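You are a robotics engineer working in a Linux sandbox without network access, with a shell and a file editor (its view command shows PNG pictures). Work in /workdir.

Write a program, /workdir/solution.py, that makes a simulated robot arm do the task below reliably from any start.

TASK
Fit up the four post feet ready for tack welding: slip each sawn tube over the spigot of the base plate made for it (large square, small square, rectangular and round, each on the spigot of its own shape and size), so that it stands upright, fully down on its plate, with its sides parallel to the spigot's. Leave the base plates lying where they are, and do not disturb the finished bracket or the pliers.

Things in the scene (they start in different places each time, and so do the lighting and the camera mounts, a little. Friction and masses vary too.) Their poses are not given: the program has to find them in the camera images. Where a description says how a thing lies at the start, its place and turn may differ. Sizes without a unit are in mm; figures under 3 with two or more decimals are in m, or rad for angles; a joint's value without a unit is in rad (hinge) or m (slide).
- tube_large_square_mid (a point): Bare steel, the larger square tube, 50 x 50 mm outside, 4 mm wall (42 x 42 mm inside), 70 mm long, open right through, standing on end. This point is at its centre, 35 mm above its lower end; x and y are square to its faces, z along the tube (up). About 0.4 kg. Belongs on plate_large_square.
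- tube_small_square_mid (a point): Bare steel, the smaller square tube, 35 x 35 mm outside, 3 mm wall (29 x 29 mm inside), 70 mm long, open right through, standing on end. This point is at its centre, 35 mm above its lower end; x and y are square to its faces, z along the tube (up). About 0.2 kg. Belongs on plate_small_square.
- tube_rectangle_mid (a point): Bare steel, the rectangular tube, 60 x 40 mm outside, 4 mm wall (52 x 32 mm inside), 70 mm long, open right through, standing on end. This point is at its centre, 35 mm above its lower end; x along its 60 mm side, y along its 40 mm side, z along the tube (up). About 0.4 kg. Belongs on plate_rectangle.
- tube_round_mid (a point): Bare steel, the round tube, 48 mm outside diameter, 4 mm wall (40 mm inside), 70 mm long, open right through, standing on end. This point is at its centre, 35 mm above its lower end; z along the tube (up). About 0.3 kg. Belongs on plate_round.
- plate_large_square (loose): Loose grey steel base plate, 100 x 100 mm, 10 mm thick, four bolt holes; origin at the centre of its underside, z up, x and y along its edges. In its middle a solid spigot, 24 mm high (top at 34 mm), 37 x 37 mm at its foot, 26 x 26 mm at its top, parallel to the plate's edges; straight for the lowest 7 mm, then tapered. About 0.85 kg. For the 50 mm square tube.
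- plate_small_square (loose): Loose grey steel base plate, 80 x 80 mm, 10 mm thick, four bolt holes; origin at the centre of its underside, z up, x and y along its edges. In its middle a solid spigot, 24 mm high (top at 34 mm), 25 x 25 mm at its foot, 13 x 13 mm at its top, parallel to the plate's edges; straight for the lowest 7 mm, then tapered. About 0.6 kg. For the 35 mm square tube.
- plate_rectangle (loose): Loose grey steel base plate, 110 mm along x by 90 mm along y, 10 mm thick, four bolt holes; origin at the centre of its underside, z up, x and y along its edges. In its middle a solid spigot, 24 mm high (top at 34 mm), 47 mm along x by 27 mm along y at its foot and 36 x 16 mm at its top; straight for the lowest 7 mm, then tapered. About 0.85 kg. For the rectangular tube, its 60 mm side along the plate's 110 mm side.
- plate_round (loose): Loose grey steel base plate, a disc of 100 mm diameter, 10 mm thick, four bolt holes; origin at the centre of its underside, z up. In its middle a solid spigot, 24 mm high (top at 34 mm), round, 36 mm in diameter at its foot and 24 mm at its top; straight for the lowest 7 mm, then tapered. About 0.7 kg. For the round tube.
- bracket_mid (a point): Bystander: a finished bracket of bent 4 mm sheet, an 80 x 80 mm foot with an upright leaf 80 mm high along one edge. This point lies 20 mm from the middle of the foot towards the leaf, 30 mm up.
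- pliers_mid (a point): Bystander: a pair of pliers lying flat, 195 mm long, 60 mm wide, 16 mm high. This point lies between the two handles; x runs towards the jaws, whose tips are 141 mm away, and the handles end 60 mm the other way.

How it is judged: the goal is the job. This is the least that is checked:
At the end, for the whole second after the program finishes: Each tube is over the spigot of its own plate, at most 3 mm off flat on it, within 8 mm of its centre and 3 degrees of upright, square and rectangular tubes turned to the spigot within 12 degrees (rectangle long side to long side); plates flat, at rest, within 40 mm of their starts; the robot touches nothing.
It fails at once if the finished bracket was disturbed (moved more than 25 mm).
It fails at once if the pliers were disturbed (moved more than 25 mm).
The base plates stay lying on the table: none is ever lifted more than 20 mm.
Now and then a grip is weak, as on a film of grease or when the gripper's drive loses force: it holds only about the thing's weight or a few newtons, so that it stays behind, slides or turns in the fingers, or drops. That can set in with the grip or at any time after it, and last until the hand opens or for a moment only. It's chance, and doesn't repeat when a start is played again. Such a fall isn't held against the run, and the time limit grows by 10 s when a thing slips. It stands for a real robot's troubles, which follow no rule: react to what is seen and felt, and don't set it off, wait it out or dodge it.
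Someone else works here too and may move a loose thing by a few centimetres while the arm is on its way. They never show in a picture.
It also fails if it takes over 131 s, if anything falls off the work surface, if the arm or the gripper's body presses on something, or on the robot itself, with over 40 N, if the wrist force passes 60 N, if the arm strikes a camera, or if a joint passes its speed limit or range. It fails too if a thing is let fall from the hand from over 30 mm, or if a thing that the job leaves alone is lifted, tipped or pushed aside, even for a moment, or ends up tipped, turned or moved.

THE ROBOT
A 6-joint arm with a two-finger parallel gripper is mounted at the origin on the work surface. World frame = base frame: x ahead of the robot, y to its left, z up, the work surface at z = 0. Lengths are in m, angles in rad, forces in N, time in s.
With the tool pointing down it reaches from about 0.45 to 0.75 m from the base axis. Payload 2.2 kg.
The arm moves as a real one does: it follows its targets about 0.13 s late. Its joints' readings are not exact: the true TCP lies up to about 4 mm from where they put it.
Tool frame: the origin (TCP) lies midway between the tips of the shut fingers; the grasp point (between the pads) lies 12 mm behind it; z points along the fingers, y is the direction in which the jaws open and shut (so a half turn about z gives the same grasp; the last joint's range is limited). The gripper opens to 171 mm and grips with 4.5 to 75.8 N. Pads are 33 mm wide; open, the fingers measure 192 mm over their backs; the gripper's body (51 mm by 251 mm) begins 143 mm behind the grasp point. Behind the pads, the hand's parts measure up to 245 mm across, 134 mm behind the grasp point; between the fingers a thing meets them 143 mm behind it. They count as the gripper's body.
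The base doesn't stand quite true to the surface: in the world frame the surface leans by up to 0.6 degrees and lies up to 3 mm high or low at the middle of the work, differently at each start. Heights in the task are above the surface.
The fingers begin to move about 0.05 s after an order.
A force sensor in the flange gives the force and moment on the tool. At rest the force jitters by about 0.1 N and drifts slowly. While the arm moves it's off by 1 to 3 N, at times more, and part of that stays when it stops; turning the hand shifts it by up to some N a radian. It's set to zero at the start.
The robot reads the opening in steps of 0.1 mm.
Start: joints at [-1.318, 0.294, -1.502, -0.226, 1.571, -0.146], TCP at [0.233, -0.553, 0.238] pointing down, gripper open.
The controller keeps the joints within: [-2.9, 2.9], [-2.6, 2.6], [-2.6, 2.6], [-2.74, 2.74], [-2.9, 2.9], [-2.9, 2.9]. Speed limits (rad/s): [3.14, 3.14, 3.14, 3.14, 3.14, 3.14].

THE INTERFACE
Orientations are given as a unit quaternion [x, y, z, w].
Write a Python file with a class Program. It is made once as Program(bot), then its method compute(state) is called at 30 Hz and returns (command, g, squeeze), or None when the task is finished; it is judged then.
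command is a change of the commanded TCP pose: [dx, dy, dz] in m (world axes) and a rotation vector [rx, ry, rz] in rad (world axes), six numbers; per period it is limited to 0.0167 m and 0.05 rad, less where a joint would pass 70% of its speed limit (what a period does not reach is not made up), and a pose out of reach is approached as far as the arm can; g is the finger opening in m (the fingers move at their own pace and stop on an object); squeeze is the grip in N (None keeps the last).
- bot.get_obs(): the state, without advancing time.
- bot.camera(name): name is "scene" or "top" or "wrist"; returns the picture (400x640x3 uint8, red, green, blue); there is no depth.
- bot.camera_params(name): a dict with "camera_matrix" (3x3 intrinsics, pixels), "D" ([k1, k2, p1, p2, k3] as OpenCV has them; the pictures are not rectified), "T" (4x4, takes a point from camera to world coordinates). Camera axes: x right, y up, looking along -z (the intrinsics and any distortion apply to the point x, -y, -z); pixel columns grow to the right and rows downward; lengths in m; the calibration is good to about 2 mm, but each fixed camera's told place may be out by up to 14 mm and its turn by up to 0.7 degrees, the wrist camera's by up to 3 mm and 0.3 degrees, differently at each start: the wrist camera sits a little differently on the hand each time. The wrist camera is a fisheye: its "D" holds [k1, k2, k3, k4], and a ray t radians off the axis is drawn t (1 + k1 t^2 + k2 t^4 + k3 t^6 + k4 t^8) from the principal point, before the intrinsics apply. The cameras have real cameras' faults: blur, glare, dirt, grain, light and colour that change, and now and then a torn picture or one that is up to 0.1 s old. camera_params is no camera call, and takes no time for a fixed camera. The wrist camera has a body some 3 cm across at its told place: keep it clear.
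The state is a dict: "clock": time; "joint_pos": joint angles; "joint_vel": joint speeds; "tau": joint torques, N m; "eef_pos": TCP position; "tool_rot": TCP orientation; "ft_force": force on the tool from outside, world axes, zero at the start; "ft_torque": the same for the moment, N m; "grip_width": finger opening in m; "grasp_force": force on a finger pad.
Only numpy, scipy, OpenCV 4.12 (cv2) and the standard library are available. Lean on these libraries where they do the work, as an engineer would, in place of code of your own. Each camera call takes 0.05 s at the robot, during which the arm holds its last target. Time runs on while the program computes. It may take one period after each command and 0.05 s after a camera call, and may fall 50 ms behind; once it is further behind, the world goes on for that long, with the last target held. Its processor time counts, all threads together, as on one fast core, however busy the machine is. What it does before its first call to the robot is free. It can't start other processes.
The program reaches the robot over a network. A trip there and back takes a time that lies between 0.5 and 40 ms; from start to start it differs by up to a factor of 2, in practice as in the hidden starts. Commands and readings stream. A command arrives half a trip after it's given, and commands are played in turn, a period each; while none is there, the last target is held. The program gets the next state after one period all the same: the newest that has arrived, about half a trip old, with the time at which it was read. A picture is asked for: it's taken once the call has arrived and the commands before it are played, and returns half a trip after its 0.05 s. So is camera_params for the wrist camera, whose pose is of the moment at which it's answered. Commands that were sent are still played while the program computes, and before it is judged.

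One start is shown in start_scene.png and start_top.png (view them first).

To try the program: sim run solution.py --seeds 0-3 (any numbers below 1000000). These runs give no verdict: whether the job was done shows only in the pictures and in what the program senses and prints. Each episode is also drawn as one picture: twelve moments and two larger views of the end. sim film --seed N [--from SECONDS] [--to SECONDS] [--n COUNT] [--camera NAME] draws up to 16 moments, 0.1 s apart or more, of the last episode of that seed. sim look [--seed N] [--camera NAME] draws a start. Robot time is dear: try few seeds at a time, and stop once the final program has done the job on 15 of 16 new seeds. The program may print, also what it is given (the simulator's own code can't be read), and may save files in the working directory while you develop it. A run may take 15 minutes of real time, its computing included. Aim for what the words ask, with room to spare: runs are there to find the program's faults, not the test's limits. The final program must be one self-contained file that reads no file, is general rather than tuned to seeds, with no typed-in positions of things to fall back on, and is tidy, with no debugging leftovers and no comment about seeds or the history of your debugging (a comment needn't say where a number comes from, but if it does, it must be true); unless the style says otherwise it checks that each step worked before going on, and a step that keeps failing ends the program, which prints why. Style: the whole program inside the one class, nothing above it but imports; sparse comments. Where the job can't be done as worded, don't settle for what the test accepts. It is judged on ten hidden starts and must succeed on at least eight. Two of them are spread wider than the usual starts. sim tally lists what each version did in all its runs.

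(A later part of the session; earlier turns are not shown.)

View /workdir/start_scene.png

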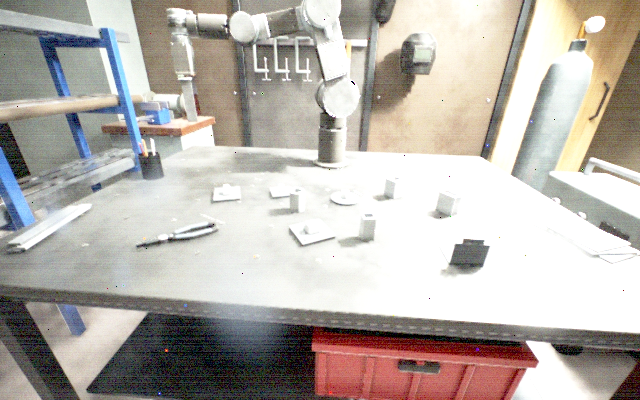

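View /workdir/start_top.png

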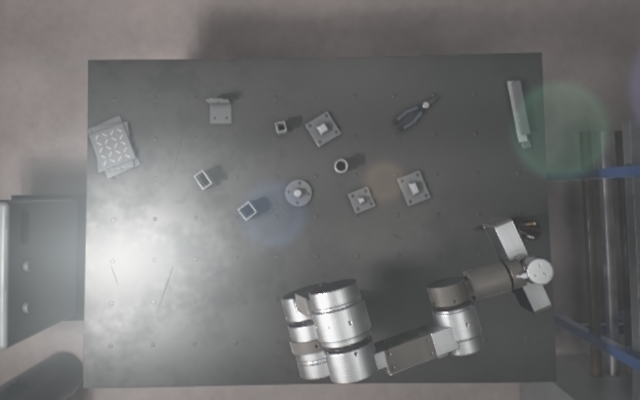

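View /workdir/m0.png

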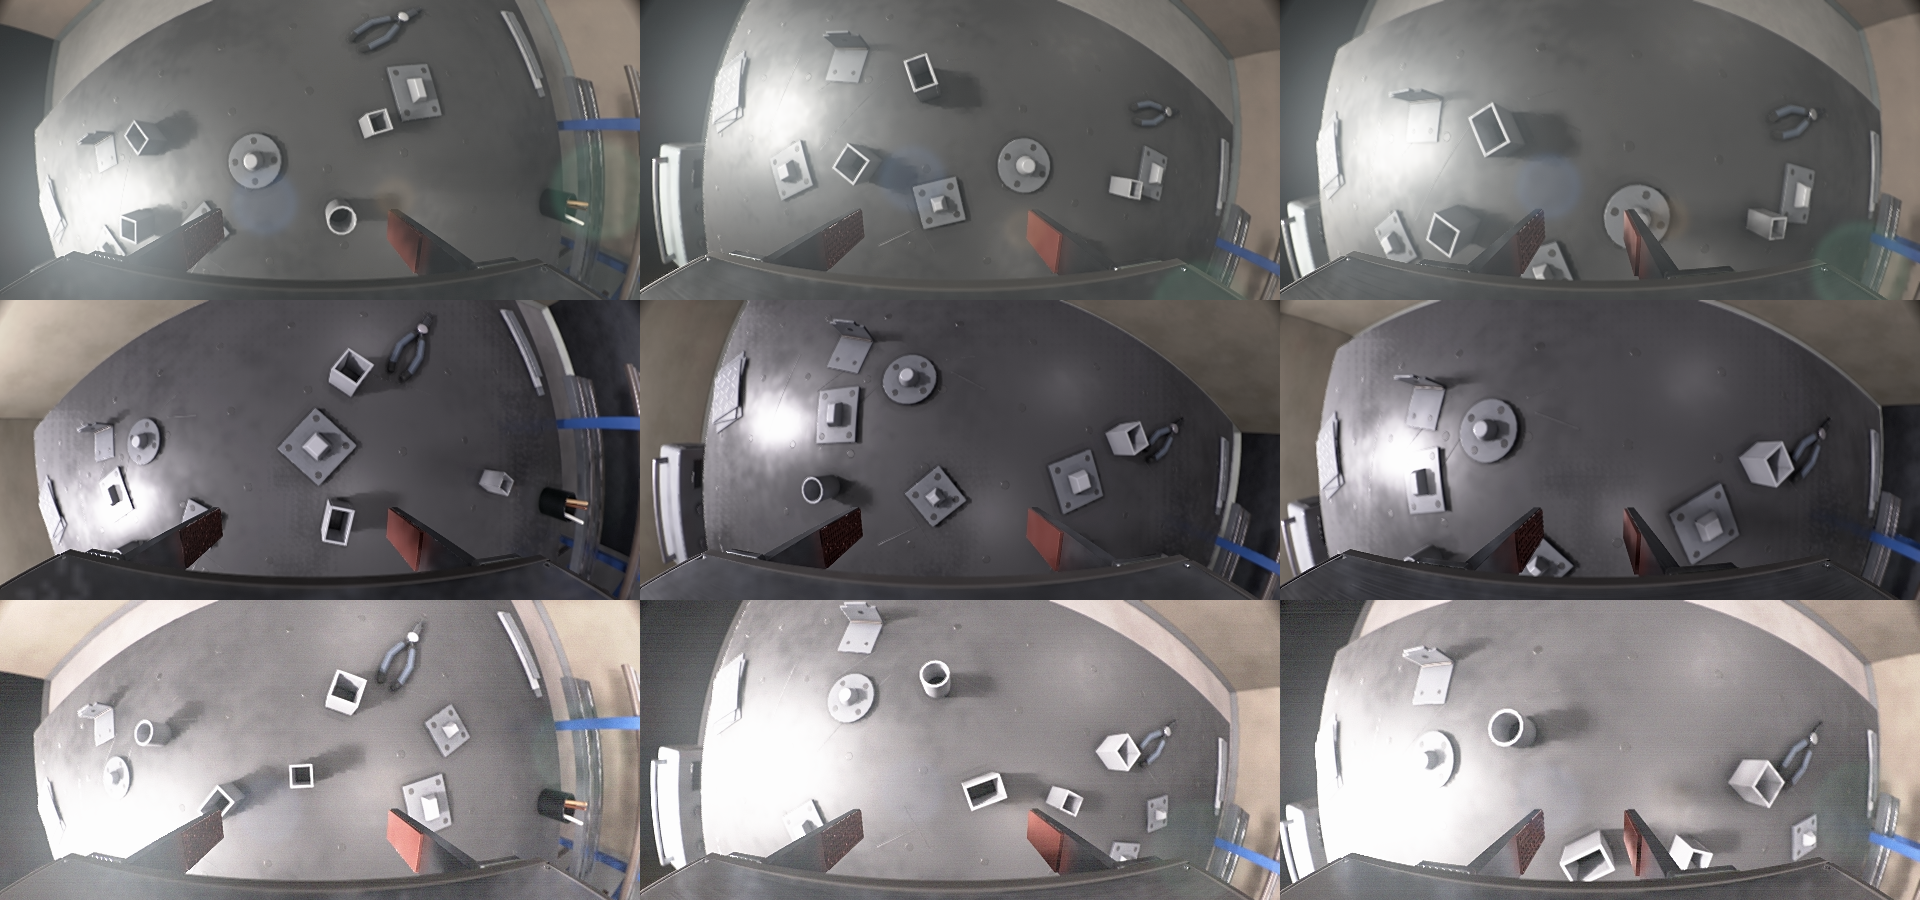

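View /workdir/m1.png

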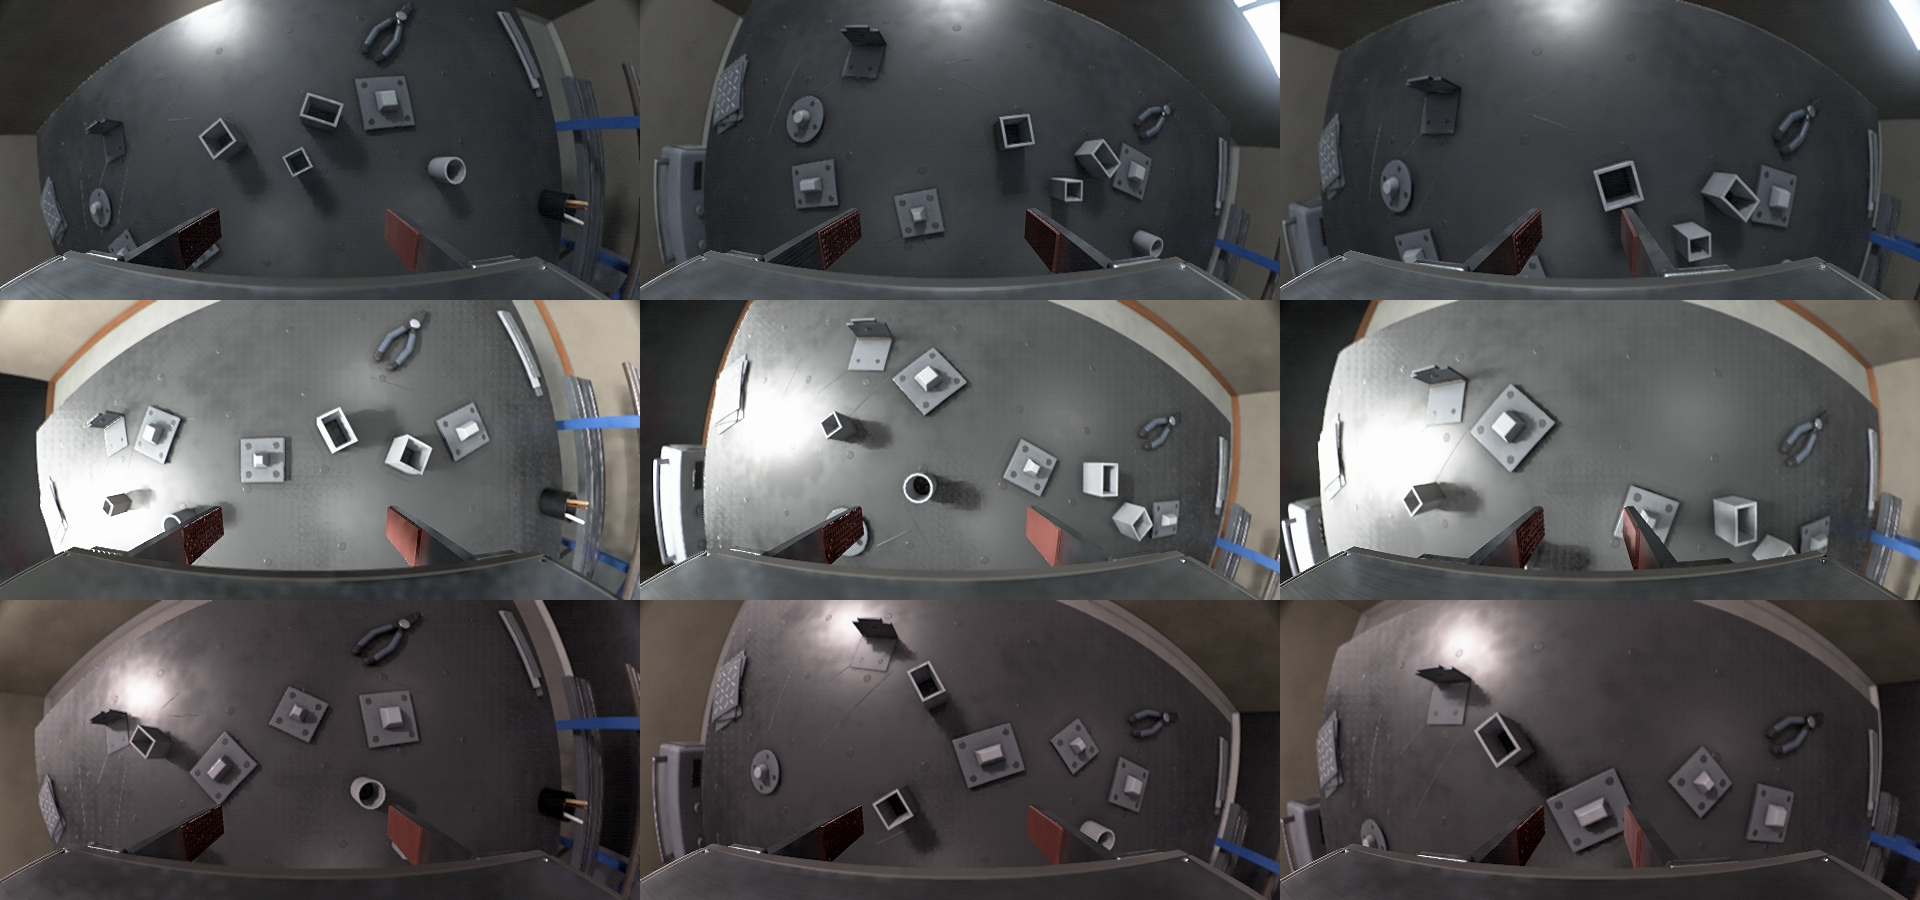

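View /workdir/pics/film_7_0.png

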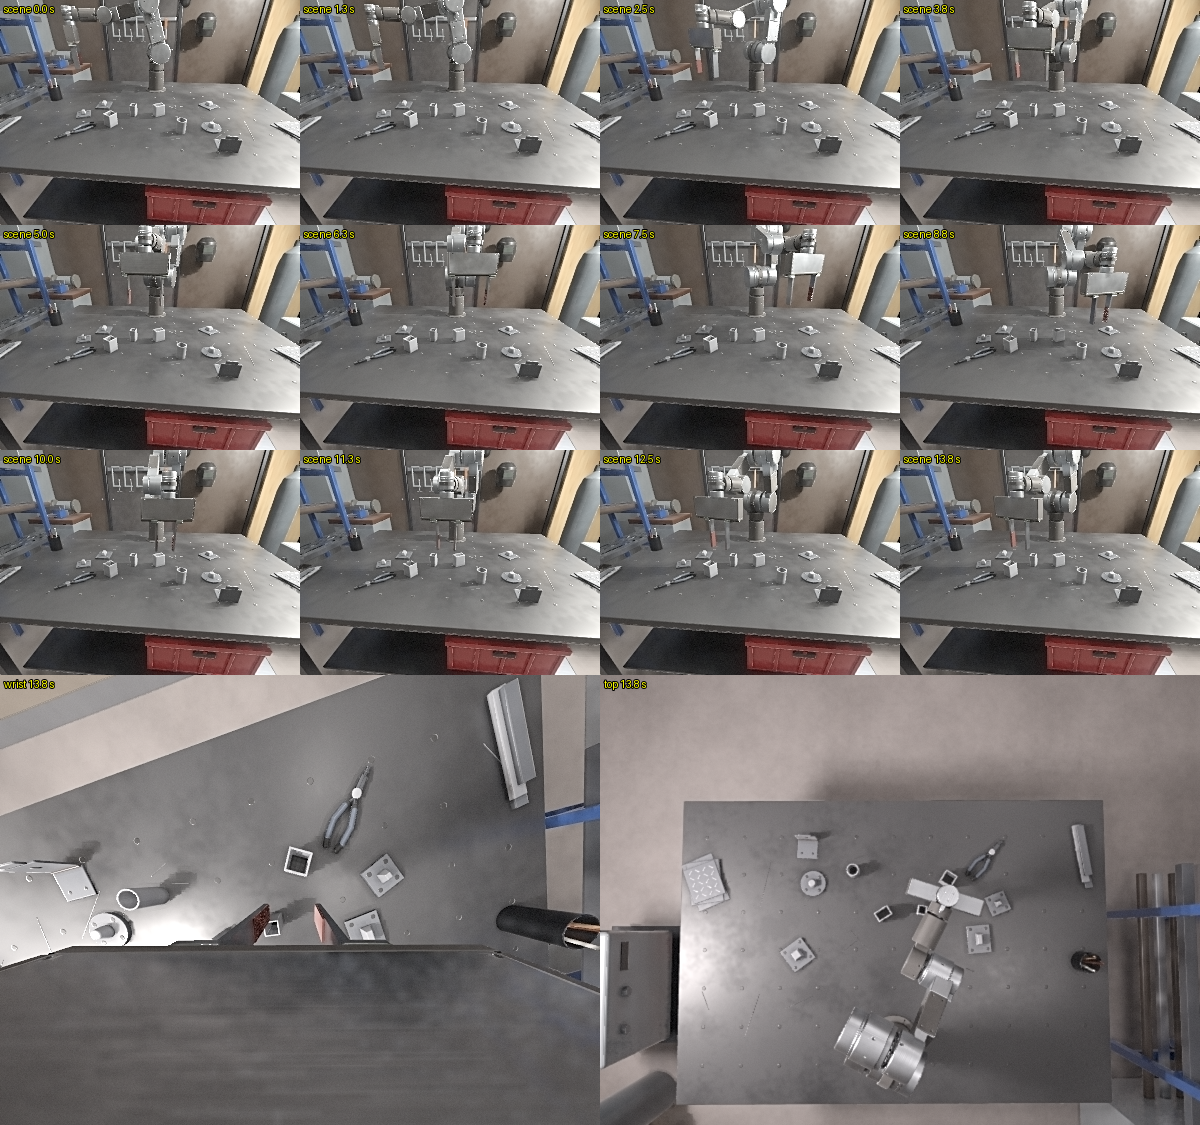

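```bash
cd /workdir; cat > k.py <<'E'
import pickle,glob,cv2,numpy as np
from scipy.spatial.transform import Rotation as R
from scipy.optimize import least_squares
np.set_printoptions(precision=4,suppress=True,linewidth=170)
D=[pickle.load(open(f,'rb')) for f in sorted(glob.glob('data/p1_*'))]
for L,P in D[:3]:
  for p in P[2:]:
    st=p['st']; l=[x for x in L if x['clock']==st['clock']][-1]
    T=np.eye(4);T[:3,:3]=R.from_quat(st['tool_rot']).as_matrix();T[:3,3]=st['eef_pos']
    print(round(st['clock'],2),(st['eef_pos']-l['cp'])*1e3,np.degrees((R.from_quat(st['tool_rot'])*R.from_quat(l['cr']).inv()).as_rotvec()),st['joint_pos'],st['ft_force'],(np.linalg.inv(T)@p['par']['T'])[:3,3]*1e3)
  print()
L=D[0][0]
for l in L[:110:2]: print(round(l['clock'],2),l['eef_pos'],(l['eef_pos']-l['cp'])*1e3,l['ft_force'])
print([ (round(l['clock'],2),round(l['grip_width'],3)) for l in L if .0805<l['grip_width']<.17])
def rect(p,c,z,h=.3,res=.0005):
    g=np.arange(-h,h,res); X,Y=np.meshgrid(g+c[0],g+c[1]); T=p['par']['T']
    q=(np.stack([X,Y,0*X+z],-1).reshape(-1,3)-T[:3,3])@T[:3,:3]*[1,-1,-1]
    uv=cv2.fisheye.projectPoints(q[None],np.zeros(3),np.zeros(3),p['par']['camera_matrix'],p['par']['D'])[0].reshape(*X.shape,2).astype('f4')
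    return cv2.remap(np.mean(p['ims'],0).astype('u1'),uv,None,cv2.INTER_CUBIC)
cv2.imwrite('m.png',np.hstack([rect(D[5][1][3],(.62,-.1),.01,.23),rect(D[1][1][4],(.6,.22),.01,.23)])[:,:,::-1])
E
python3 k.py
```

View /workdir/m.png

```text
2.51 [ 0.2557 -2.8516  6.1201] [-0.567  -0.54   -0.0578] [-0.8411 -0.0873 -2.059  -0.4145  1.5712 -0.1901] [-0.0657  0.4177 -0.0321] [  66.4822   13.6491 -237.7548]
4.04 [ 0.301  -2.567   5.9259] [-0.2889 -0.719  -0.0249] [-0.4123 -0.0905 -2.0625 -0.4146  1.5712 -0.1918] [-0.1074  0.6067  0.1904] [  66.6384   14.0194 -237.752 ]
5.6 [ 0.5029 -2.7293  5.9998] [ 0.0489 -0.7821 -0.0409] [ 0.0266 -0.094  -2.0654 -0.4143  1.5713 -0.1927] [-0.5337  1.181   0.0344] [  66.6057   13.9981 -237.6989]
7.13 [ 0.6045 -2.6451  6.013 ] [ 0.3731 -0.6901 -0.0303] [ 0.4568 -0.0975 -2.0685 -0.4138  1.5713 -0.1927] [-0.9082  1.105   0.0846] [  66.6012   14.0095 -237.686 ]
8.39 [ 0.808  -2.23    6.6562] [ 0.2711 -0.8149  0.0169] [ 0.3391  0.3319 -1.9201 -0.6962  1.5705 -0.1612] [-0.6252  1.5528 -0.2183] [  66.5211   14.0627 -237.8502]
10.03 [ 0.4233 -1.9593  6.0627] [-0.0472 -0.7894  0.0449] [-0.0603  0.3351 -1.9169 -0.695   1.5708 -0.1611] [-0.4404  1.7679  0.0375] [  66.5977   14.0424 -237.6502]
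11.66 [ 0.5877 -2.0173  6.0729] [-0.3487 -0.7077  0.0373] [-0.4596  0.3375 -1.9132 -0.6938  1.5708 -0.1603] [-0.1555  1.1599  0.237 ] [  66.5837   14.0624 -237.6216]

2.62 [ 0.1954 -2.9384  6.1835] [-0.5802 -0.5337 -0.0607] [-0.8412 -0.0874 -2.0589 -0.4144  1.571  -0.1901] [-0.5742 -0.108  -0.4194] [  66.4608   13.5652 -237.7062]
4.22 [ 0.2263 -2.5647  5.9397] [-0.2911 -0.7179 -0.0283] [-0.4123 -0.0908 -2.0626 -0.4146  1.5712 -0.1918] [-1.0732  0.1144 -0.1357] [  66.6793   14.0215 -237.7733]
5.87 [ 0.4293 -2.7422  6.0126] [ 0.0413 -0.7826 -0.0435] [ 0.0266 -0.0943 -2.0656 -0.4142  1.5711 -0.1926] [-1.0421 -0.3098 -0.2711] [  66.6284   13.9914 -237.7165]
7.47 [ 0.511  -2.6603  6.0191] [ 0.3671 -0.6935 -0.0319] [ 0.4569 -0.0978 -2.0687 -0.4138  1.5712 -0.1925] [-1.5152 -0.6512 -0.5918] [  66.6339   14.0305 -237.708 ]
8.82 [ 0.7524 -2.2026  6.6612] [ 0.2663 -0.8168  0.0179] [ 0.3392  0.3318 -1.9202 -0.6962  1.5704 -0.1611] [-1.6922  0.0093 -0.6829] [  66.4817   14.0245 -237.8327]
10.53 [ 0.3593 -1.9783  6.1027] [-0.0546 -0.7935  0.042 ] [-0.0603  0.3348 -1.9172 -0.6951  1.5707 -0.161 ] [-1.5918  0.4599 -0.4181] [  66.6337   14.0618 -237.6282]
12.23 [ 0.4723 -2.0299  6.0563] [-0.351  -0.7012  0.0298] [-0.4597  0.3373 -1.9135 -0.6938  1.5707 -0.1602] [-0.9905  0.1304 -0.2111] [  66.6395   14.0131 -237.68  ]

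2.61 [ 0.9374 -6.2763 10.4956] [-0.9347 -0.8932 -0.0573] [-0.8452 -0.091  -2.0534 -0.4142  1.5716 -0.1942] [-2.4176 -0.3545 -0.6153] [  66.5455   13.593  -237.8913]
4.2 [ 1.4259 -6.3425 10.9402] [-0.4948 -1.2641 -0.0285] [-0.4192 -0.0984 -2.0593 -0.4137  1.5719 -0.1987] [-4.4218 -1.1681 -0.0925] [  66.6315   13.9865 -237.6576]
5.83 [ 1.5498 -6.4662 10.9426] [ 0.0892 -1.3562 -0.0374] [ 0.018  -0.1075 -2.0672 -0.4127  1.5719 -0.2013] [-5.3797 -3.0974 -0.4098] [  66.6298   13.9757 -237.6496]
7.43 [ 1.656  -6.4291 10.887 ] [ 0.6464 -1.1858 -0.0354] [ 0.4479 -0.1164 -2.0751 -0.4114  1.572  -0.2015] [-5.31   -5.2509 -0.3012] [  66.614    13.9609 -237.7163]
8.77 [ 1.8635 -5.8895 11.6216] [ 0.4734 -1.3549  0.0242] [ 0.332   0.3157 -1.9316 -0.7016  1.5709 -0.1685] [-5.7389 -3.939  -0.4319] [  66.4826   14.034  -237.7539]
10.47 [ 1.4522 -5.7286 10.9787] [-0.0716 -1.3602  0.0435] [-0.0672  0.323  -1.9227 -0.6987  1.5712 -0.1679] [-4.9769 -1.8468 -0.0066] [  66.6325   14.045  -237.6302]
12.16 [ 1.6267 -5.744  10.9972] [-0.5938 -1.2238  0.0396] [-0.465   0.3293 -1.9134 -0.6957  1.5711 -0.1656] [-3.7439 -0.2882 -0.2411] [  66.6134   14.0547 -237.6064]

0.0 [ 0.2325 -0.5505  0.2326] [0. 0. 0.] [0. 0. 0.]
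0.47 [ 0.2324 -0.5506  0.2326] [-0.041  -0.0352  0.0285] [ 0.142  -0.0029  0.032 ]
0.54 [ 0.2325 -0.5506  0.2326] [ 0.0007 -0.0406  0.0449] [ 0.0335 -0.3132 -0.0725]
0.61 [ 0.2324 -0.5506  0.2326] [-0.0513 -0.0416  0.0435] [-0.0044 -0.2578 -0.2276]
0.68 [ 0.2324 -0.5506  0.2326] [-0.0351 -0.0214  0.0461] [ 0.0045  0.0154 -0.1599]
0.74 [ 0.2324 -0.5506  0.2326] [-0.0117 -0.0226  0.0473] [0.1739 0.2491 0.0364]
0.81 [ 0.2324 -0.5506  0.2326] [-0.8514 -1.6041  0.2267] [ 0.1228 -0.0085  0.2812]
0.88 [ 0.2324 -0.5505  0.2327] [-3.3358 -6.1745  0.8268] [ 0.4057 -0.5948 -0.3586]
0.94 [ 0.2329 -0.5496  0.2333] [ -6.8605 -12.8323   2.3658] [-1.19   -1.3792 -0.091 ]
1.01 [ 0.2356 -0.5457  0.2342] [ -9.7471 -19.4275   4.5291] [-0.786  -1.396   0.6122]
1.07 [ 0.2398 -0.5386  0.2344] [-12.4982 -25.2464   6.4034] [-0.742  -1.8648  0.7605]
1.14 [ 0.2452 -0.5285  0.2337] [-15.144  -30.3688   7.4915] [-0.9697 -1.6878  1.0669]
1.21 [ 0.2519 -0.5158  0.2323] [-17.5403 -34.7891   8.1858] [-1.7077 -1.6541  0.1394]
1.27 [ 0.26   -0.5009  0.2307] [-19.3799 -38.4762   8.8704] [-1.0674 -2.0707  0.8819]
1.34 [ 0.269  -0.4842  0.2289] [-20.8576 -41.3419   9.5057] [-0.2905 -1.4822 -1.1086]
1.41 [ 0.2789 -0.4659  0.227 ] [-21.7069 -43.2897  10.1007] [ 0.1076 -1.9106 -1.1218]
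1.48 [ 0.2893 -0.4465  0.2249] [-22.1008 -44.2362  10.5195] [ 0.3128 -0.2942 -1.5387]
1.54 [ 0.3001 -0.4264  0.2227] [-21.9974 -44.1727  10.7527] [-0.2115  0.4827 -1.2265]
1.61 [ 0.3109 -0.4062  0.2205] [-21.3628 -43.1259  10.8752] [0.6408 0.0469 0.0856]
1.68 [ 0.3215 -0.3863  0.2182] [-20.2752 -41.0991  10.8001] [ 0.4397  0.4965 -0.3118]
1.74 [ 0.3318 -0.3671  0.216 ] [-18.6951 -38.1437  10.5654] [-0.0572 -0.2021 -0.2004]
1.81 [ 0.3413 -0.3492  0.214 ] [-16.6626 -34.3186  10.2602] [ 0.9654  1.0878 -1.038 ]
1.88 [ 0.3499 -0.3328  0.212 ] [-14.2768 -29.7038   9.6758] [0.3215 0.3426 0.6434]
1.94 [ 0.3575 -0.3185  0.2103] [-11.5376 -24.4267   9.0725] [-0.6861  1.1348 -0.2047]
2.01 [ 0.3638 -0.3065  0.2088] [ -8.5413 -18.5816   8.3245] [-0.6736  1.6683 -0.7542]
2.08 [ 0.3687 -0.2972  0.2076] [ -5.2874 -12.377    7.5493] [ 0.776   1.4116 -0.8016]
2.14 [ 0.3722 -0.291   0.2068] [-2.0068 -6.5326  6.8497] [ 0.5969  1.2569 -0.035 ]
2.21 [ 0.3739 -0.2879  0.2064] [-0.2252 -3.4511  6.3595] [ 0.2553  1.6512 -0.0986]
2.27 [ 0.3744 -0.2872  0.2061] [ 0.1943 -2.7727  6.1464] [-0.0971  0.5208  0.016 ]
2.34 [ 0.3744 -0.2873  0.2062] [ 0.2549 -2.8379  6.1906] [-0.3132  0.5027  0.2214]
2.41 [ 0.3745 -0.2874  0.2063] [ 0.3074 -2.9511  6.2647] [-0.3172  0.0887  0.2166]
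2.48 [ 0.3744 -0.2874  0.2062] [ 0.2698 -2.9167  6.1855] [-0.1949  0.232   0.0621]
2.77 [ 0.3746 -0.287   0.206 ] [ 0.1479 -3.195   6.0468] [0.0974 0.4364 0.0691]
2.84 [ 0.3746 -0.2869  0.206 ] [-2.0723 -7.9759  6.0215] [-0.1048 -0.0951 -0.1151]
2.91 [ 0.3752 -0.2858  0.2058] [ -5.9466 -16.2957   5.7863] [-0.9183 -0.958  -0.2864]
2.98 [ 0.3772 -0.2809  0.2052] [-10.1874 -24.946    5.2168] [-0.6223 -1.725  -0.1109]
3.04 [ 0.3817 -0.2719  0.2054] [-13.5656 -32.9261   5.4453] [-0.3556 -1.6604  0.3667]
3.11 [ 0.3881 -0.259   0.2059] [-16.2043 -39.4013   5.8556] [-0.362  -0.6444  0.1753]
3.17 [ 0.3959 -0.2426  0.2061] [-18.0668 -43.7992   6.0625] [-0.1987 -1.2501  0.1408]
3.24 [ 0.4048 -0.2237  0.2062] [-18.991  -45.9679   6.1762] [-0.015  -1.2953 -0.4679]
3.31 [ 0.4144 -0.2033  0.2064] [-18.7847 -45.7971   6.3651] [ 0.4684 -1.0482  0.293 ]
3.38 [ 0.424  -0.1825  0.2065] [-17.6526 -43.2726   6.4659] [0.0068 0.0741 1.4092]
3.44 [ 0.4327 -0.1618  0.2061] [-16.0926 -37.9993   6.0718] [-0.0095  1.9846  0.7229]
3.51 [ 0.4408 -0.1434  0.2059] [-13.3918 -31.194    5.9082] [0.9876 2.0585 0.7513]
3.58 [ 0.4478 -0.1278  0.2058] [ -9.7492 -22.7613   5.7583] [1.1075 2.3386 0.5022]
3.64 [ 0.4532 -0.1158  0.2056] [ -5.4518 -13.2304   5.6389] [0.4152 1.5356 0.683 ]
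3.71 [ 0.4566 -0.1082  0.2055] [-2.0548 -5.5935  5.4699] [0.5059 2.5065 0.1238]
3.77 [ 0.4581 -0.1052  0.2054] [-0.5904 -2.6682  5.3973] [-0.0909  1.8975  0.1847]
3.84 [ 0.4586 -0.1048  0.2056] [-0.078  -2.2721  5.5635] [-0.2455  1.2609  0.3383]
3.91 [ 0.4588 -0.105   0.2057] [ 0.0877 -2.4716  5.7317] [-0.1189  0.5497  0.2108]
3.98 [ 0.4589 -0.105   0.2059] [ 0.2669 -2.4459  5.9045] [-0.1482  0.9613  0.3097]
4.04 [ 0.459  -0.1051  0.2059] [ 0.301  -2.567   5.9259] [-0.1074  0.6067  0.1904]
4.33 [ 0.4591 -0.1051  0.2059] [ 0.416  -5.1321  5.863 ] [0.0619 0.7259 0.3356]
4.4 [ 0.4591 -0.105   0.2058] [  0.4059 -12.6022   5.8483] [-0.258  -0.0908  0.0286]
4.47 [ 0.4595 -0.1024  0.2059] [  0.8198 -22.1848   5.9165] [-0.2398 -0.5373 -0.0238]
[(7.46, 0.17), (7.49, 0.167), (7.53, 0.163), (7.56, 0.159), (7.59, 0.155), (7.62, 0.151), (7.66, 0.147), (7.69, 0.143), (7.72, 0.138), (7.76, 0.134), (7.79, 0.13), (7.83, 0.126), (7.86, 0.122), (7.89, 0.117), (7.92, 0.113), (7.96, 0.109), (7.99, 0.105), (8.03, 0.1), (8.06, 0.096), (8.09, 0.092), (8.12, 0.088), (8.16, 0.084), (8.19, 0.082), (8.22, 0.081)]
```

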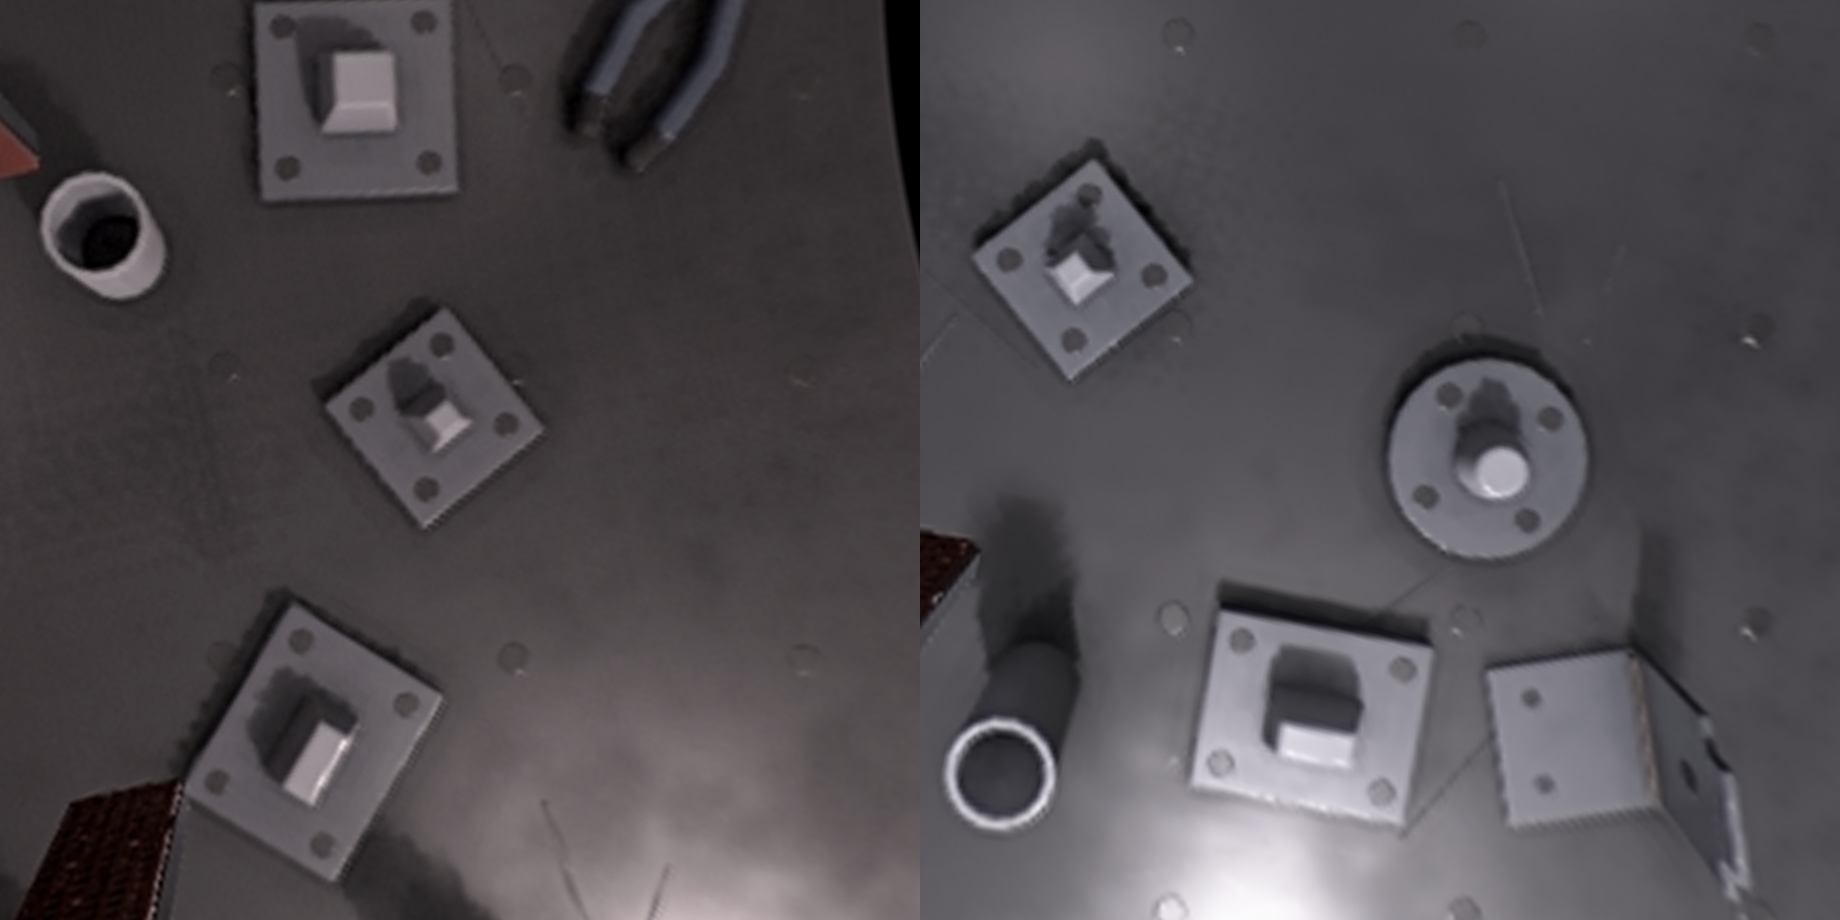

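```bash
cd /workdir; cat > head.txt <<'E'
from types import SimpleNamespace

import cv2
import numpy as np
from scipy.spatial.transform import Rotation


class Program:
    """Finds the parts with the wrist camera by their edges, then fits each tube over its spigot."""

    # name: tube outside, wall, plate, spigot top, turn that maps the shape onto itself (0: round)
    SHAPES = {
        "large square": ((0.050, 0.050), 0.004, (0.100, 0.100), (0.026, 0.026), np.pi / 2),
        "small square": ((0.035, 0.035), 0.003, (0.080, 0.080), (0.013, 0.013), np.pi / 2),
        "rectangular": ((0.060, 0.040), 0.004, (0.110, 0.090), (0.036, 0.016), np.pi),
        "round": ((0.048, 0.048), 0.004, (0.100, 0.100), (0.024, 0.024), 0.0),
    }
    TUBE_LENGTH = 0.070
    PLATE_TOP = 0.010
    SPIGOT_TOP = 0.034
    UP = np.array([0.0, 0.0, 1.0])
E
cat > vis.txt <<'E'

    # ---- Edge models. A row is: point, tangent, the normals of the two faces that meet there, and
    # polarity (+1: brighter on the left of the tangent, -1: darker, 0: either).

    def outline(self, size, is_round, z, polarity, centre=(0, 0), facing=1, walls=False):
        a, b = np.divide(size, 2)
        if is_round:
            t = np.linspace(0, 2 * np.pi, max(12, int(a / 0.0007)), endpoint=False)
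            normal = np.c_[np.cos(t), np.sin(t), 0 * t]
            points = a * normal
        else:
            points, normal = [], []
            for nx, ny, out, half in ((1, 0, a, b), (0, 1, b, a), (-1, 0, a, b), (0, -1, b, a)):
                for s in np.linspace(0.002 - half, half - 0.002, max(3, int(half / 0.0022))):
                    points.append((nx * out - ny * s, ny * out + nx * s, 0))
                    normal.append((nx, ny, 0))
        face = np.tile(facing * self.UP, (len(points), 1))
        return np.c_[np.add(points, (*centre, z)), np.cross(face, normal), face,
                     normal if walls else face, np.full(len(points), polarity)]

    def make_tube(self, name):
        size, wall, _, _, symmetry = self.SHAPES[name]
        half, is_round = self.TUBE_LENGTH / 2, not symmetry
        edges = []
        for end in (1, -1):
            edges.append(self.outline(size, is_round, end * half, 1, facing=end, walls=True))
            edges.append(self.outline(np.subtract(size, 2 * wall), is_round, end * half, -1, facing=end))
        if not is_round:
            edges += [[sx * size[0] / 2, sy * size[1] / 2, z, 0, 0, 1, sx, 0, 0, 0, sy, 0, 0]
                      for sx in (1, -1) for sy in (1, -1) for z in np.linspace(-0.03, 0.03, 12)]
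        return SimpleNamespace(name=f"{name} tube", kind="tube", size=size, symmetry=symmetry, pose=None,
                               edges=np.vstack(edges), template=np.vstack(edges[:2]), period=symmetry,
                               rest=half, height=self.TUBE_LENGTH + self.PLATE_TOP)

    def make_plate(self, name):
        _, _, size, top, symmetry = self.SHAPES[name]
        is_round = not symmetry
        x, y = (0.026, 0.026) if is_round else np.divide(size, 2) - 0.014
        face = [self.outline(size, is_round, self.PLATE_TOP, 1)]
        face += [self.outline((0.012, 0.012), True, self.PLATE_TOP, -1, (sx * x, sy * y))
                 for sx in (1, -1) for sy in (1, -1)]
        return SimpleNamespace(name=f"{name} plate", kind="plate", size=size, symmetry=symmetry, pose=None,
                               edges=np.vstack(face + [self.outline(top, is_round, self.SPIGOT_TOP, 1)]),
                               template=np.vstack(face), period=symmetry or np.pi / 2,
                               rest=0.0, height=self.SPIGOT_TOP)

    def make_bracket(self):
        size = (0.08, 0.08)
        foot = [self.outline(size, False, 0.004, 1)]
        foot += [self.outline((0.009, 0.009), True, 0.004, -1, (-0.02, y)) for y in (0.022, -0.022)]
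        leaf = [[0.038, y, 0.08, 0, 1, 0, *self.UP, *self.UP, 0] for y in np.linspace(-0.036, 0.036, 16)]
        return SimpleNamespace(name="bracket", kind="bystander", size=size, symmetry=2 * np.pi, pose=None,
                               edges=np.vstack(foot + leaf), template=np.vstack(foot), period=2 * np.pi,
                               rest=0.0, height=0.085)

    # ---- Geometry

    @staticmethod
    def frame(position, rotation):
        pose = np.eye(4)
        pose[:3, :3], pose[:3, 3] = rotation, position
        return pose

    @staticmethod
    def turn(rotation_vector):
        return Rotation.from_rotvec(rotation_vector).as_matrix()

    @staticmethod
    def heading(vector):
        return np.arctan2(vector[1], vector[0])

    @staticmethod
    def wrap(angle, period=2 * np.pi):
        return (angle + period / 2) % period - period / 2

    def table_height(self, point):
        return self.table @ (point[0] - 0.6, point[1], 1.0)

    def resting_pose(self, part, point, yaw):
        return self.frame((*point[:2], self.table_height(point) + part.rest), self.turn(yaw * self.UP))

    # ---- Vision

    def make_view(self, pictures, params):
        grey = np.mean([cv2.cvtColor(p, cv2.COLOR_RGB2GRAY) for p in pictures], axis=0, dtype=np.float32)
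        grey = cv2.GaussianBlur(np.log(grey + 25), (0, 0), 0.7)
        camera = np.asarray(params["T"]) @ np.diag([1.0, -1.0, -1.0, 1.0])
        view = SimpleNamespace(K=np.asarray(params["camera_matrix"]), D=np.asarray(params["D"]), grey=grey,
                               eye=camera[:3, 3], from_world=np.linalg.inv(camera), gradient=self.gradient(grey))
        view.grain = max(0.01, 3 * np.median(np.linalg.norm(view.gradient[40:200:2, 160:480:2], axis=2)))
        view.clear = np.zeros(grey.shape, np.uint8)
        above_hand = [(2, 2), (637, 2), (637, 250), (540, 250), (320, 270), (80, 242), (2, 242)]
        cv2.fillPoly(view.clear, [np.array(above_hand)], 1)
        tool, gap = self.tool_pose(), self.state["grip_width"] / 2
        for side in (1, -1):
            finger = np.array([(x, side * y, z) for x in (-0.02, 0.02) for y in (gap - 0.001, gap + 0.015)
                               for z in (0.003, -0.15)])
            pixels = self.project(view, finger @ tool[:3, :3].T + tool[:3, 3])[0]
            cv2.fillConvexPoly(view.clear, cv2.convexHull(pixels.round().astype(np.int32)), 0)
        return view

    @staticmethod
    def gradient(image):
        return np.dstack([cv2.Scharr(image, cv2.CV_32F, *d, scale=1 / 32) for d in ((1, 0), (0, 1))])

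    @staticmethod
    def project(view, points):
        """Pixels of world points, and their derivatives by the points."""
        rotation = view.from_world[:3, :3]
        local = points @ rotation.T + view.from_world[:3, 3]
        pixels, jacobian = cv2.fisheye.projectPoints(local[None], np.zeros(3), np.zeros(3), view.K, view.D)
        return pixels[0], jacobian[:, 11:14].reshape(-1, 2, 3) @ rotation

    def visible_edges(self, view, part, pose):
        """World points, tangents and polarities of the edges that face the camera."""
        edges = part.edges
        eye = pose[:3, :3].T @ (view.eye - pose[:3, 3])
        radius, off_axis = part.size[0] / 2, np.hypot(*eye[:2])
        if part.kind == "tube" and not part.symmetry and off_axis > radius:
            sides = self.heading(eye) + np.arccos(radius / off_axis) * np.array([1, -1])
            edges = np.vstack([edges] + [[radius * np.cos(a), radius * np.sin(a), z, 0, 0, 1, *eye, *eye, 0]
                                         for a in sides for z in np.linspace(-0.03, 0.03, 16)])
        ray = eye - edges[:, :3]
        ray /= np.linalg.norm(ray, axis=1, keepdims=True)
        along, first, second = (np.sum(ray * edges[:, i:i + 3], axis=1) for i in (3, 6, 9))
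        seen = ((first > 0.08) | (second > 0.08)) & (abs(along) < 0.95)
        polarity = edges[:, 12] * (first > 0.6)
        return edges[seen, :3] @ pose[:3, :3].T + pose[:3, 3], edges[seen, 3:6] @ pose[:3, :3].T, polarity[seen]

    def match_edges(self, view, part, pose, reach):
        """For each model edge point: pixels to the picture's edge, its clarity, and the pose Jacobian."""
        points, tangents, polarity = self.visible_edges(view, part, pose)
        pixels, jacobian = self.project(view, points)
        seen = cv2.remap(view.clear, pixels[None].astype(np.float32), None, cv2.INTER_NEAREST)[0] > 0
        along = np.einsum("nij,nj->ni", jacobian, tangents)
        left = along[:, ::-1] * (1, -1) / np.linalg.norm(along, axis=1, keepdims=True)
        steps = np.arange(-reach - 0.5, reach + 0.6, 0.5)
        samples = (pixels[:, None] + steps[:, None] * left[:, None]).astype(np.float32)
        gradient = cv2.remap(view.gradient, samples, None, cv2.INTER_CUBIC)
        slope = np.einsum("nsi,ni->ns", gradient, left)
        strength, magnitude = abs(slope), np.linalg.norm(gradient, axis=2) + 1e-9
        clarity = (strength / magnitude) ** 6 * strength / np.hypot(strength, view.grain)
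        clarity[slope * polarity[:, None] < 0] *= 0.4
        before, at, after = strength[:, :-2], strength[:, 1:-1], strength[:, 2:]
        clarity = clarity[:, 1:-1] * ((at > before) & (at >= after))
        offset = steps[1:-1] + np.clip(0.25 * (after - before) / np.maximum(2 * at - before - after, 1e-9), -1, 1)
        best = np.arange(len(points)), np.argmax(clarity * np.exp(-0.5 * (offset / reach) ** 2), axis=1)
        shift = np.einsum("ni,nij->nj", left, jacobian)
        rows = np.c_[shift, np.cross(points - pose[:3, 3], shift)]
        return offset[best][seen], clarity[best][seen], rows[seen], seen.mean()

    def fit(self, view, part, pose, freedom, axes=np.eye(3)):
        """Refine a pose; freedom is the expected error along and about the given axes."""
        basis = np.kron(np.eye(2), axes) * freedom
        total = np.zeros(6)
        for reach in (3.0, 2.5, 1.5, 1.5):
            offset, clarity, rows, _ = self.match_edges(view, part, pose, reach)
            rows, step = rows @ basis, np.zeros(6)
            for scale in (reach, reach / 2, reach / 3):
                weight = 0.5 * clarity ** 2 / (1 + ((offset - rows @ step) / scale) ** 2)
                step = np.linalg.solve(rows.T * weight @ rows + np.eye(6), rows.T @ (weight * offset) - total)
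            total += step
            twist = basis @ step
            pose = self.frame(pose[:3, 3] + twist[:3], self.turn(twist[3:]) @ pose[:3, :3])
        offset, clarity, _, seen = self.match_edges(view, part, pose, 1.5)
        score = np.mean(clarity * np.exp(-0.5 * offset ** 2)) if seen > 0.25 else 0.0
        return SimpleNamespace(part=part, pose=pose, score=score, seen=seen)

    def edge_maps(self, view, centre, z, radius):
        """Edge clarity by direction, on a grid in a level plane."""
        count = 2 * int(radius / self.CELL) + 1
        corner = np.asarray(centre[:2]) - count // 2 * self.CELL
        to_camera = view.from_world[:3] @ [[self.CELL, 0, corner[0]], [0, self.CELL, corner[1]], [0, 0, z], [0, 0, 1]]
        maps = cv2.fisheye.initUndistortRectifyMap(view.K, view.D, np.eye(3), np.linalg.inv(to_camera),
                                                   (count, count), cv2.CV_32FC1)
        gradient = self.gradient(cv2.remap(view.grey, *maps, cv2.INTER_LINEAR))
        magnitude, angle = cv2.cartToPolar(*cv2.split(gradient))
        clarity = magnitude / np.hypot(magnitude, np.float32(view.grain))
        clarity *= cv2.remap(view.clear, *maps, cv2.INTER_NEAREST)
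        layers = []
        for k in range(self.DIRECTIONS):
            aligned = np.maximum(np.cos(angle - 2 * np.pi * k / self.DIRECTIONS), 0)
            layers.append(clarity * cv2.pow(aligned, 6))
        return corner, layers

    def scan(self, maps, templates, count):
        """The best (point, template index) matches of templates given as offsets, tangents and polarities."""
        corner, layers = maps
        margin = int(max(abs(t[0][:, :2]).max() for t in templates) / self.CELL) + 1
        size = len(layers[0]) - 2 * margin
        scores = np.zeros((len(templates), size, size), np.float32)
        for score, (points, tangents, polarity) in zip(scores, templates):
            cells = np.rint(points[:, :2] / self.CELL).astype(int) + margin
            for sign in (1, -1):
                bins = np.rint((self.heading(tangents.T) / (2 * np.pi) + sign / 4) * self.DIRECTIONS).astype(int)
                for (x, y), k in zip(cells[polarity != -sign], bins[polarity != -sign]):
                    score += layers[k % self.DIRECTIONS][y:y + size, x:x + size]
            score /= len(points)
        best, matches = scores.max(axis=0), []
        for _ in range(count):
            x, y = cv2.minMaxLoc(best)[3]
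            matches.append((corner + (np.array([x, y]) + margin) * self.CELL, np.argmax(scores[:, y, x])))
            cv2.circle(best, (x, y), 4, 0, -1)
        return matches

    def search(self, view, part, maps, count=3):
        """Candidate fits of a part that stands on the table."""
        yaws = np.arange(0, part.period or 0.01, 0.008 / max(part.size))
        t = part.template[::2]
        turns = [self.turn(yaw * self.UP).T for yaw in yaws]
        matches = self.scan(maps, [(t[:, :3] @ r, t[:, 3:6] @ r, t[:, 12]) for r in turns], count)
        return [self.fit(view, part, self.resting_pose(part, point, yaws[i]), self.ON_TABLE) for point, i in matches]

    def search_level(self, part, point):
        return self.table_height(point) + part.rest + part.template[0, 2]
E
cat > t1.py <<'E'
import pickle,glob,time
exec(open('head.txt').read()+'''
    CELL=0.002
    DIRECTIONS=16
    ON_TABLE=(0.02,0.02,0.01,0,0,0.5)
    table=np.zeros(3)
    def tool_pose(s): return s.frame(s.state['eef_pos'],Rotation.from_quat(s.state['tool_rot']).as_matrix())
'''+open('vis.txt').read())
cv2.setNumThreads(1)
np.set_printoptions(precision=1,suppress=True,linewidth=170)
s=Program()
parts=[s.make_tube(n) for n in s.SHAPES]+[s.make_plate(n) for n in s.SHAPES]+[s.make_bracket()]
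for f in sorted(glob.glob('data/p1_*')):
    P=pickle.load(open(f,'rb'))[1]; C=[]; t=time.process_time()
    for p in P[2:6]:
        s.state=p['st']; v=s.make_view(p['ims'],p['par']); M={}
        for q in parts:
            if q.kind not in M: M[q.kind]=s.edge_maps(v,v.eye*1.2,s.search_level(q,v.eye),.34)
            C+=s.search(v,q,M[q.kind],2)
    print(f,time.process_time()-t)
    for q in parts:
        c=sorted([c for c in C if c.part is q],key=lambda c:-c.score*c.seen); b=c[0]
        same=[x for x in c if np.linalg.norm(x.pose[:2,3]-b.pose[:2,3])<.006]; o=[x for x in c if np.linalg.norm(x.pose[:2,3]-b.pose[:2,3])>.02]
        print(f'{q.name:20s} other {o[0].score*o[0].seen:.2f} |',*[f'{x.score*x.seen:.2f} {x.pose[:3,3]*1e3} {np.degrees(s.heading(x.pose[:,0])):.1f};' for x in same[:3]])
E
OMP_NUM_THREADS=1 python3 t1.py
```

```text
data/p1_1799216385017797985.pk 2.7267702180000004
large square tube    other 0.41 | 0.85 [483.7 268.5  34.8] 64.7; 0.81 [483.2 269.9  33.7] 64.6;
small square tube    other 0.56 | 0.72 [ 556.6 -239.5   36.1] 5.6; 0.65 [ 555.8 -240.9   35.2] 5.8; 0.54 [ 556.1 -234.5   34.5] 5.8;
rectangular tube     other 0.50 | 0.85 [650.5 188.7  32. ] 31.4; 0.80 [649.8 188.   33.9] 32.1;
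round tube           other 0.37 | 0.77 [ 415.2 -149.4   27.8] -0.0; 0.58 [ 416.5 -146.2   28.5] -0.0;
large square plate   other 0.45 | 0.88 [439.  442.9  -2.8] 30.7;
small square plate   other 0.52 | 0.87 [440.5 115.   -1.2] 25.8;
rectangular plate    other 0.37 | 0.87 [ 613.1 -344.9   -5.4] 0.6; 0.84 [ 612.5 -345.2   -5.2] 0.8;
round plate          other 0.41 | 0.91 [542.  -20.1  -4.8] 33.5; 0.88 [542.1 -21.2  -3.5] 33.8;
bracket              other 0.63 | 0.81 [679.3 360.5  -8.4] -0.2;
data/p1_1799216385056100112.pk 2.598417091
large square tube    other 0.41 | 0.84 [ 652.8 -219.7   35.1] 42.0; 0.66 [ 655.  -218.9   33. ] 41.2; 0.49 [ 651.9 -214.6   32.3] 39.9;
small square tube    other 0.40 | 0.74 [ 406.4 -489.1   32.9] 51.6;
rectangular tube     other 0.40 | 0.65 [ 408.5 -142.2   32.1] 155.2; 0.54 [ 408.3 -140.4   30.6] 155.4;
round tube           other 0.46 | 0.91 [425.2 339.7  27.8] 0.0; 0.82 [423.4 343.5  27.9] 0.0;
large square plate   other 0.41 | 0.87 [ 540.5 -137.    -3.4] 34.6; 0.85 [ 540.  -137.3    0.3] 34.8; 0.84 [ 540.1 -134.7   -2. ] 34.5;
small square plate   other 0.49 | 0.88 [450.3 124.2  -2.8] 51.2; 0.47 [450.2 124.9  -2.9] 50.9;
rectangular plate    other 0.42 | 0.87 [566.  348.3  -3. ] 10.0; 0.87 [566.  350.2  -3.6] 10.2;
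round plate          other 0.39 | 0.91 [654.3 219.7  -2.4] 12.9; 0.87 [653.7 219.6  -2.9] 12.9; 0.87 [653.7 219.6  -2.9] 12.9;
bracket              other 0.64 | 0.75 [698.9 361.    0.8] -8.0; 0.73 [701.9 365.3  -5.3] -7.7;
data/p1_1799216385559118162.pk 2.647253427
large square tube    other 0.46 | 0.66 [ 621.4 -207.    40. ] 58.2; 0.62 [ 621.8 -206.7   40.2] 60.5;
small square tube    other 0.43 | 0.77 [ 501.7 -105.6   38.5] -9.7; 0.75 [ 501.1 -106.9   39.5] 79.6; 0.47 [ 503.6 -101.2   32.4] -12.5;
rectangular tube     other 0.38 | 0.66 [486.5  43.2  37.5] 122.7; 0.47 [486.3  46.   36. ] 121.3;
round tube           other 0.36 | 0.76 [654.9 162.6  36.2] -0.0; 0.65 [655.8 161.7  34.7] 0.0;
large square plate   other 0.39 | 0.88 [325.6 379.7   5.2] 37.3;
small square plate   other 0.50 | 0.85 [ 530.5 -406.1   -0. ] 22.9; 0.84 [ 530.5 -406.6   -2.2] 23.1;
rectangular plate    other 0.46 | 0.85 [ 389.4 -330.8   -0.3] 5.2; 0.61 [ 388.5 -332.5   -3.1] 5.4;
round plate          other 0.46 | 0.88 [607.5 324.3   0.8] -1.6; 0.88 [607.4 324.3   0.9] 88.4; 0.87 [606.8 325.5   3.2] -1.8;
bracket              other 0.63 | 0.71 [746.5 349.2   4. ] -2.6; 0.71 [749.  354.   -2.1] -2.6;
data/p1_1799216386102634180.pk 3.0875086310000004
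large square tube    other 0.50 | 0.81 [593.1  15.3  35.3] 22.7; 0.76 [593.9  14.7  34.7] 22.7; 0.68 [593.8  12.2  38.1] 21.8;
small square tube    other 0.44 | 0.84 [ 523.7 -105.9   36.5] 14.1; 0.69 [ 524.3 -103.6   33.9] 14.2; 0.60 [ 523.9 -101.    42.1] 11.6;
rectangular tube     other 0.52 | 0.86 [ 596.1 -160.1   33.5] 59.3; 0.78 [ 595.2 -159.9   33.3] 60.1; 0.74 [ 597.3 -159.    34.5] 59.0;
round tube           other 0.47 | 0.89 [ 458.5 -368.8   30.4] 0.0; 0.78 [ 456.7 -370.5   30.8] 0.0;
large square plate   other 0.42 | 0.90 [ 604.5 -285.1   -3.4] 86.6; 0.87 [ 602.9 -285.3   -3. ] 86.7;
small square plate   other 0.44 | 0.87 [415.7 144.2   0.5] 22.8; 0.50 [415.9 144.4   3.6] 23.1;
rectangular plate    other 0.42 | 0.88 [423.2 373.3  -1.2] 106.7; 0.86 [424.1 372.5   3.7] 106.6;
round plate          other 0.41 | 0.89 [554.3 428.6  -5.9] 24.0; 0.89 [554.3 428.5  -5.8] 24.0;
bracket              other 0.62 | 0.72 [694.7 330.1  -7.2] 0.4;
data/p1_1799216427423296717.pk 2.986808981000001
large square tube    other 0.39 | 0.74 [ 496.9 -293.    36.4] 54.7; 0.70 [ 496.8 -293.4   34.9] 55.1;
small square tube    other 0.46 | 0.67 [544.2 322.9  37.3] 41.4; 0.60 [545.2 326.1  27.8] 41.2;
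rectangular tube     other 0.46 | 0.74 [ 560.  -176.4   35.2] 14.4; 0.73 [ 560.4 -173.9   37.5] 15.0; 0.62 [ 560.1 -177.4   35.1] 14.9;
round tube           other 0.35 | 0.89 [469.2 148.1  29.8] -0.0; 0.52 [470.6 146.1  29.9] -0.0;
large square plate   other 0.41 | 0.88 [663.5 181.   -2.9] 52.3; 0.83 [662.4 182.4  -1.8] 52.4; 0.83 [662.5 182.3  -1.9] 52.3;
small square plate   other 0.52 | 0.89 [543.9 -38.8  -1.4] 77.3; 0.87 [543.2 -39.7   0.9] 77.0;
rectangular plate    other 0.42 | 0.88 [ 524.2 -449.4   -2.4] 106.0;
round plate          other 0.43 | 0.88 [344.1 286.5  -0.7] 26.2;
bracket              other 0.62 | 0.82 [712.6 317.7  -9.7] 2.8; 0.78 [711.4 320.7  -9.7] 3.0;
data/p1_1799216429871317461.pk 2.4746090879999976
large square tube    other 0.41 | 0.77 [427.5 180.4  37.3] 42.1; 0.58 [426.1 183.5  36.4] 42.0;
small square tube    other 0.54 | 0.75 [ 333.6 -268.2   33.3] 67.7;
rectangular tube     other 0.51 | 0.88 [638.5 173.2  32.3] 39.1; 0.76 [637.4 174.7  33.5] 38.8;
round tube           other 0.35 | 0.88 [ 447.7 -205.8   25.7] 0.0; 0.78 [ 447.1 -207.1   27.4] 0.0;
large square plate   other 0.35 | 0.89 [ 568.1 -285.    -5.2] 87.8; 0.84 [ 568.4 -283.6   -6.4] 87.9;
small square plate   other 0.43 | 0.89 [ 607.9 -121.3   -4.6] 51.0; 0.85 [ 607.9 -119.7   -5.1] 51.0; 0.84 [ 608.1 -121.2   -4.6] 50.8;
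rectangular plate    other 0.50 | 0.88 [546.   42.3  -1.9] 120.9; 0.87 [546.1  43.4  -3.8] 121.0;
round plate          other 0.43 | 0.91 [424.2 522.8   0.5] 35.2; 0.91 [424.2 522.8   0.6] 35.2;
bracket              other 0.63 | 0.68 [705.4 306.6   0.7] -2.3;
```

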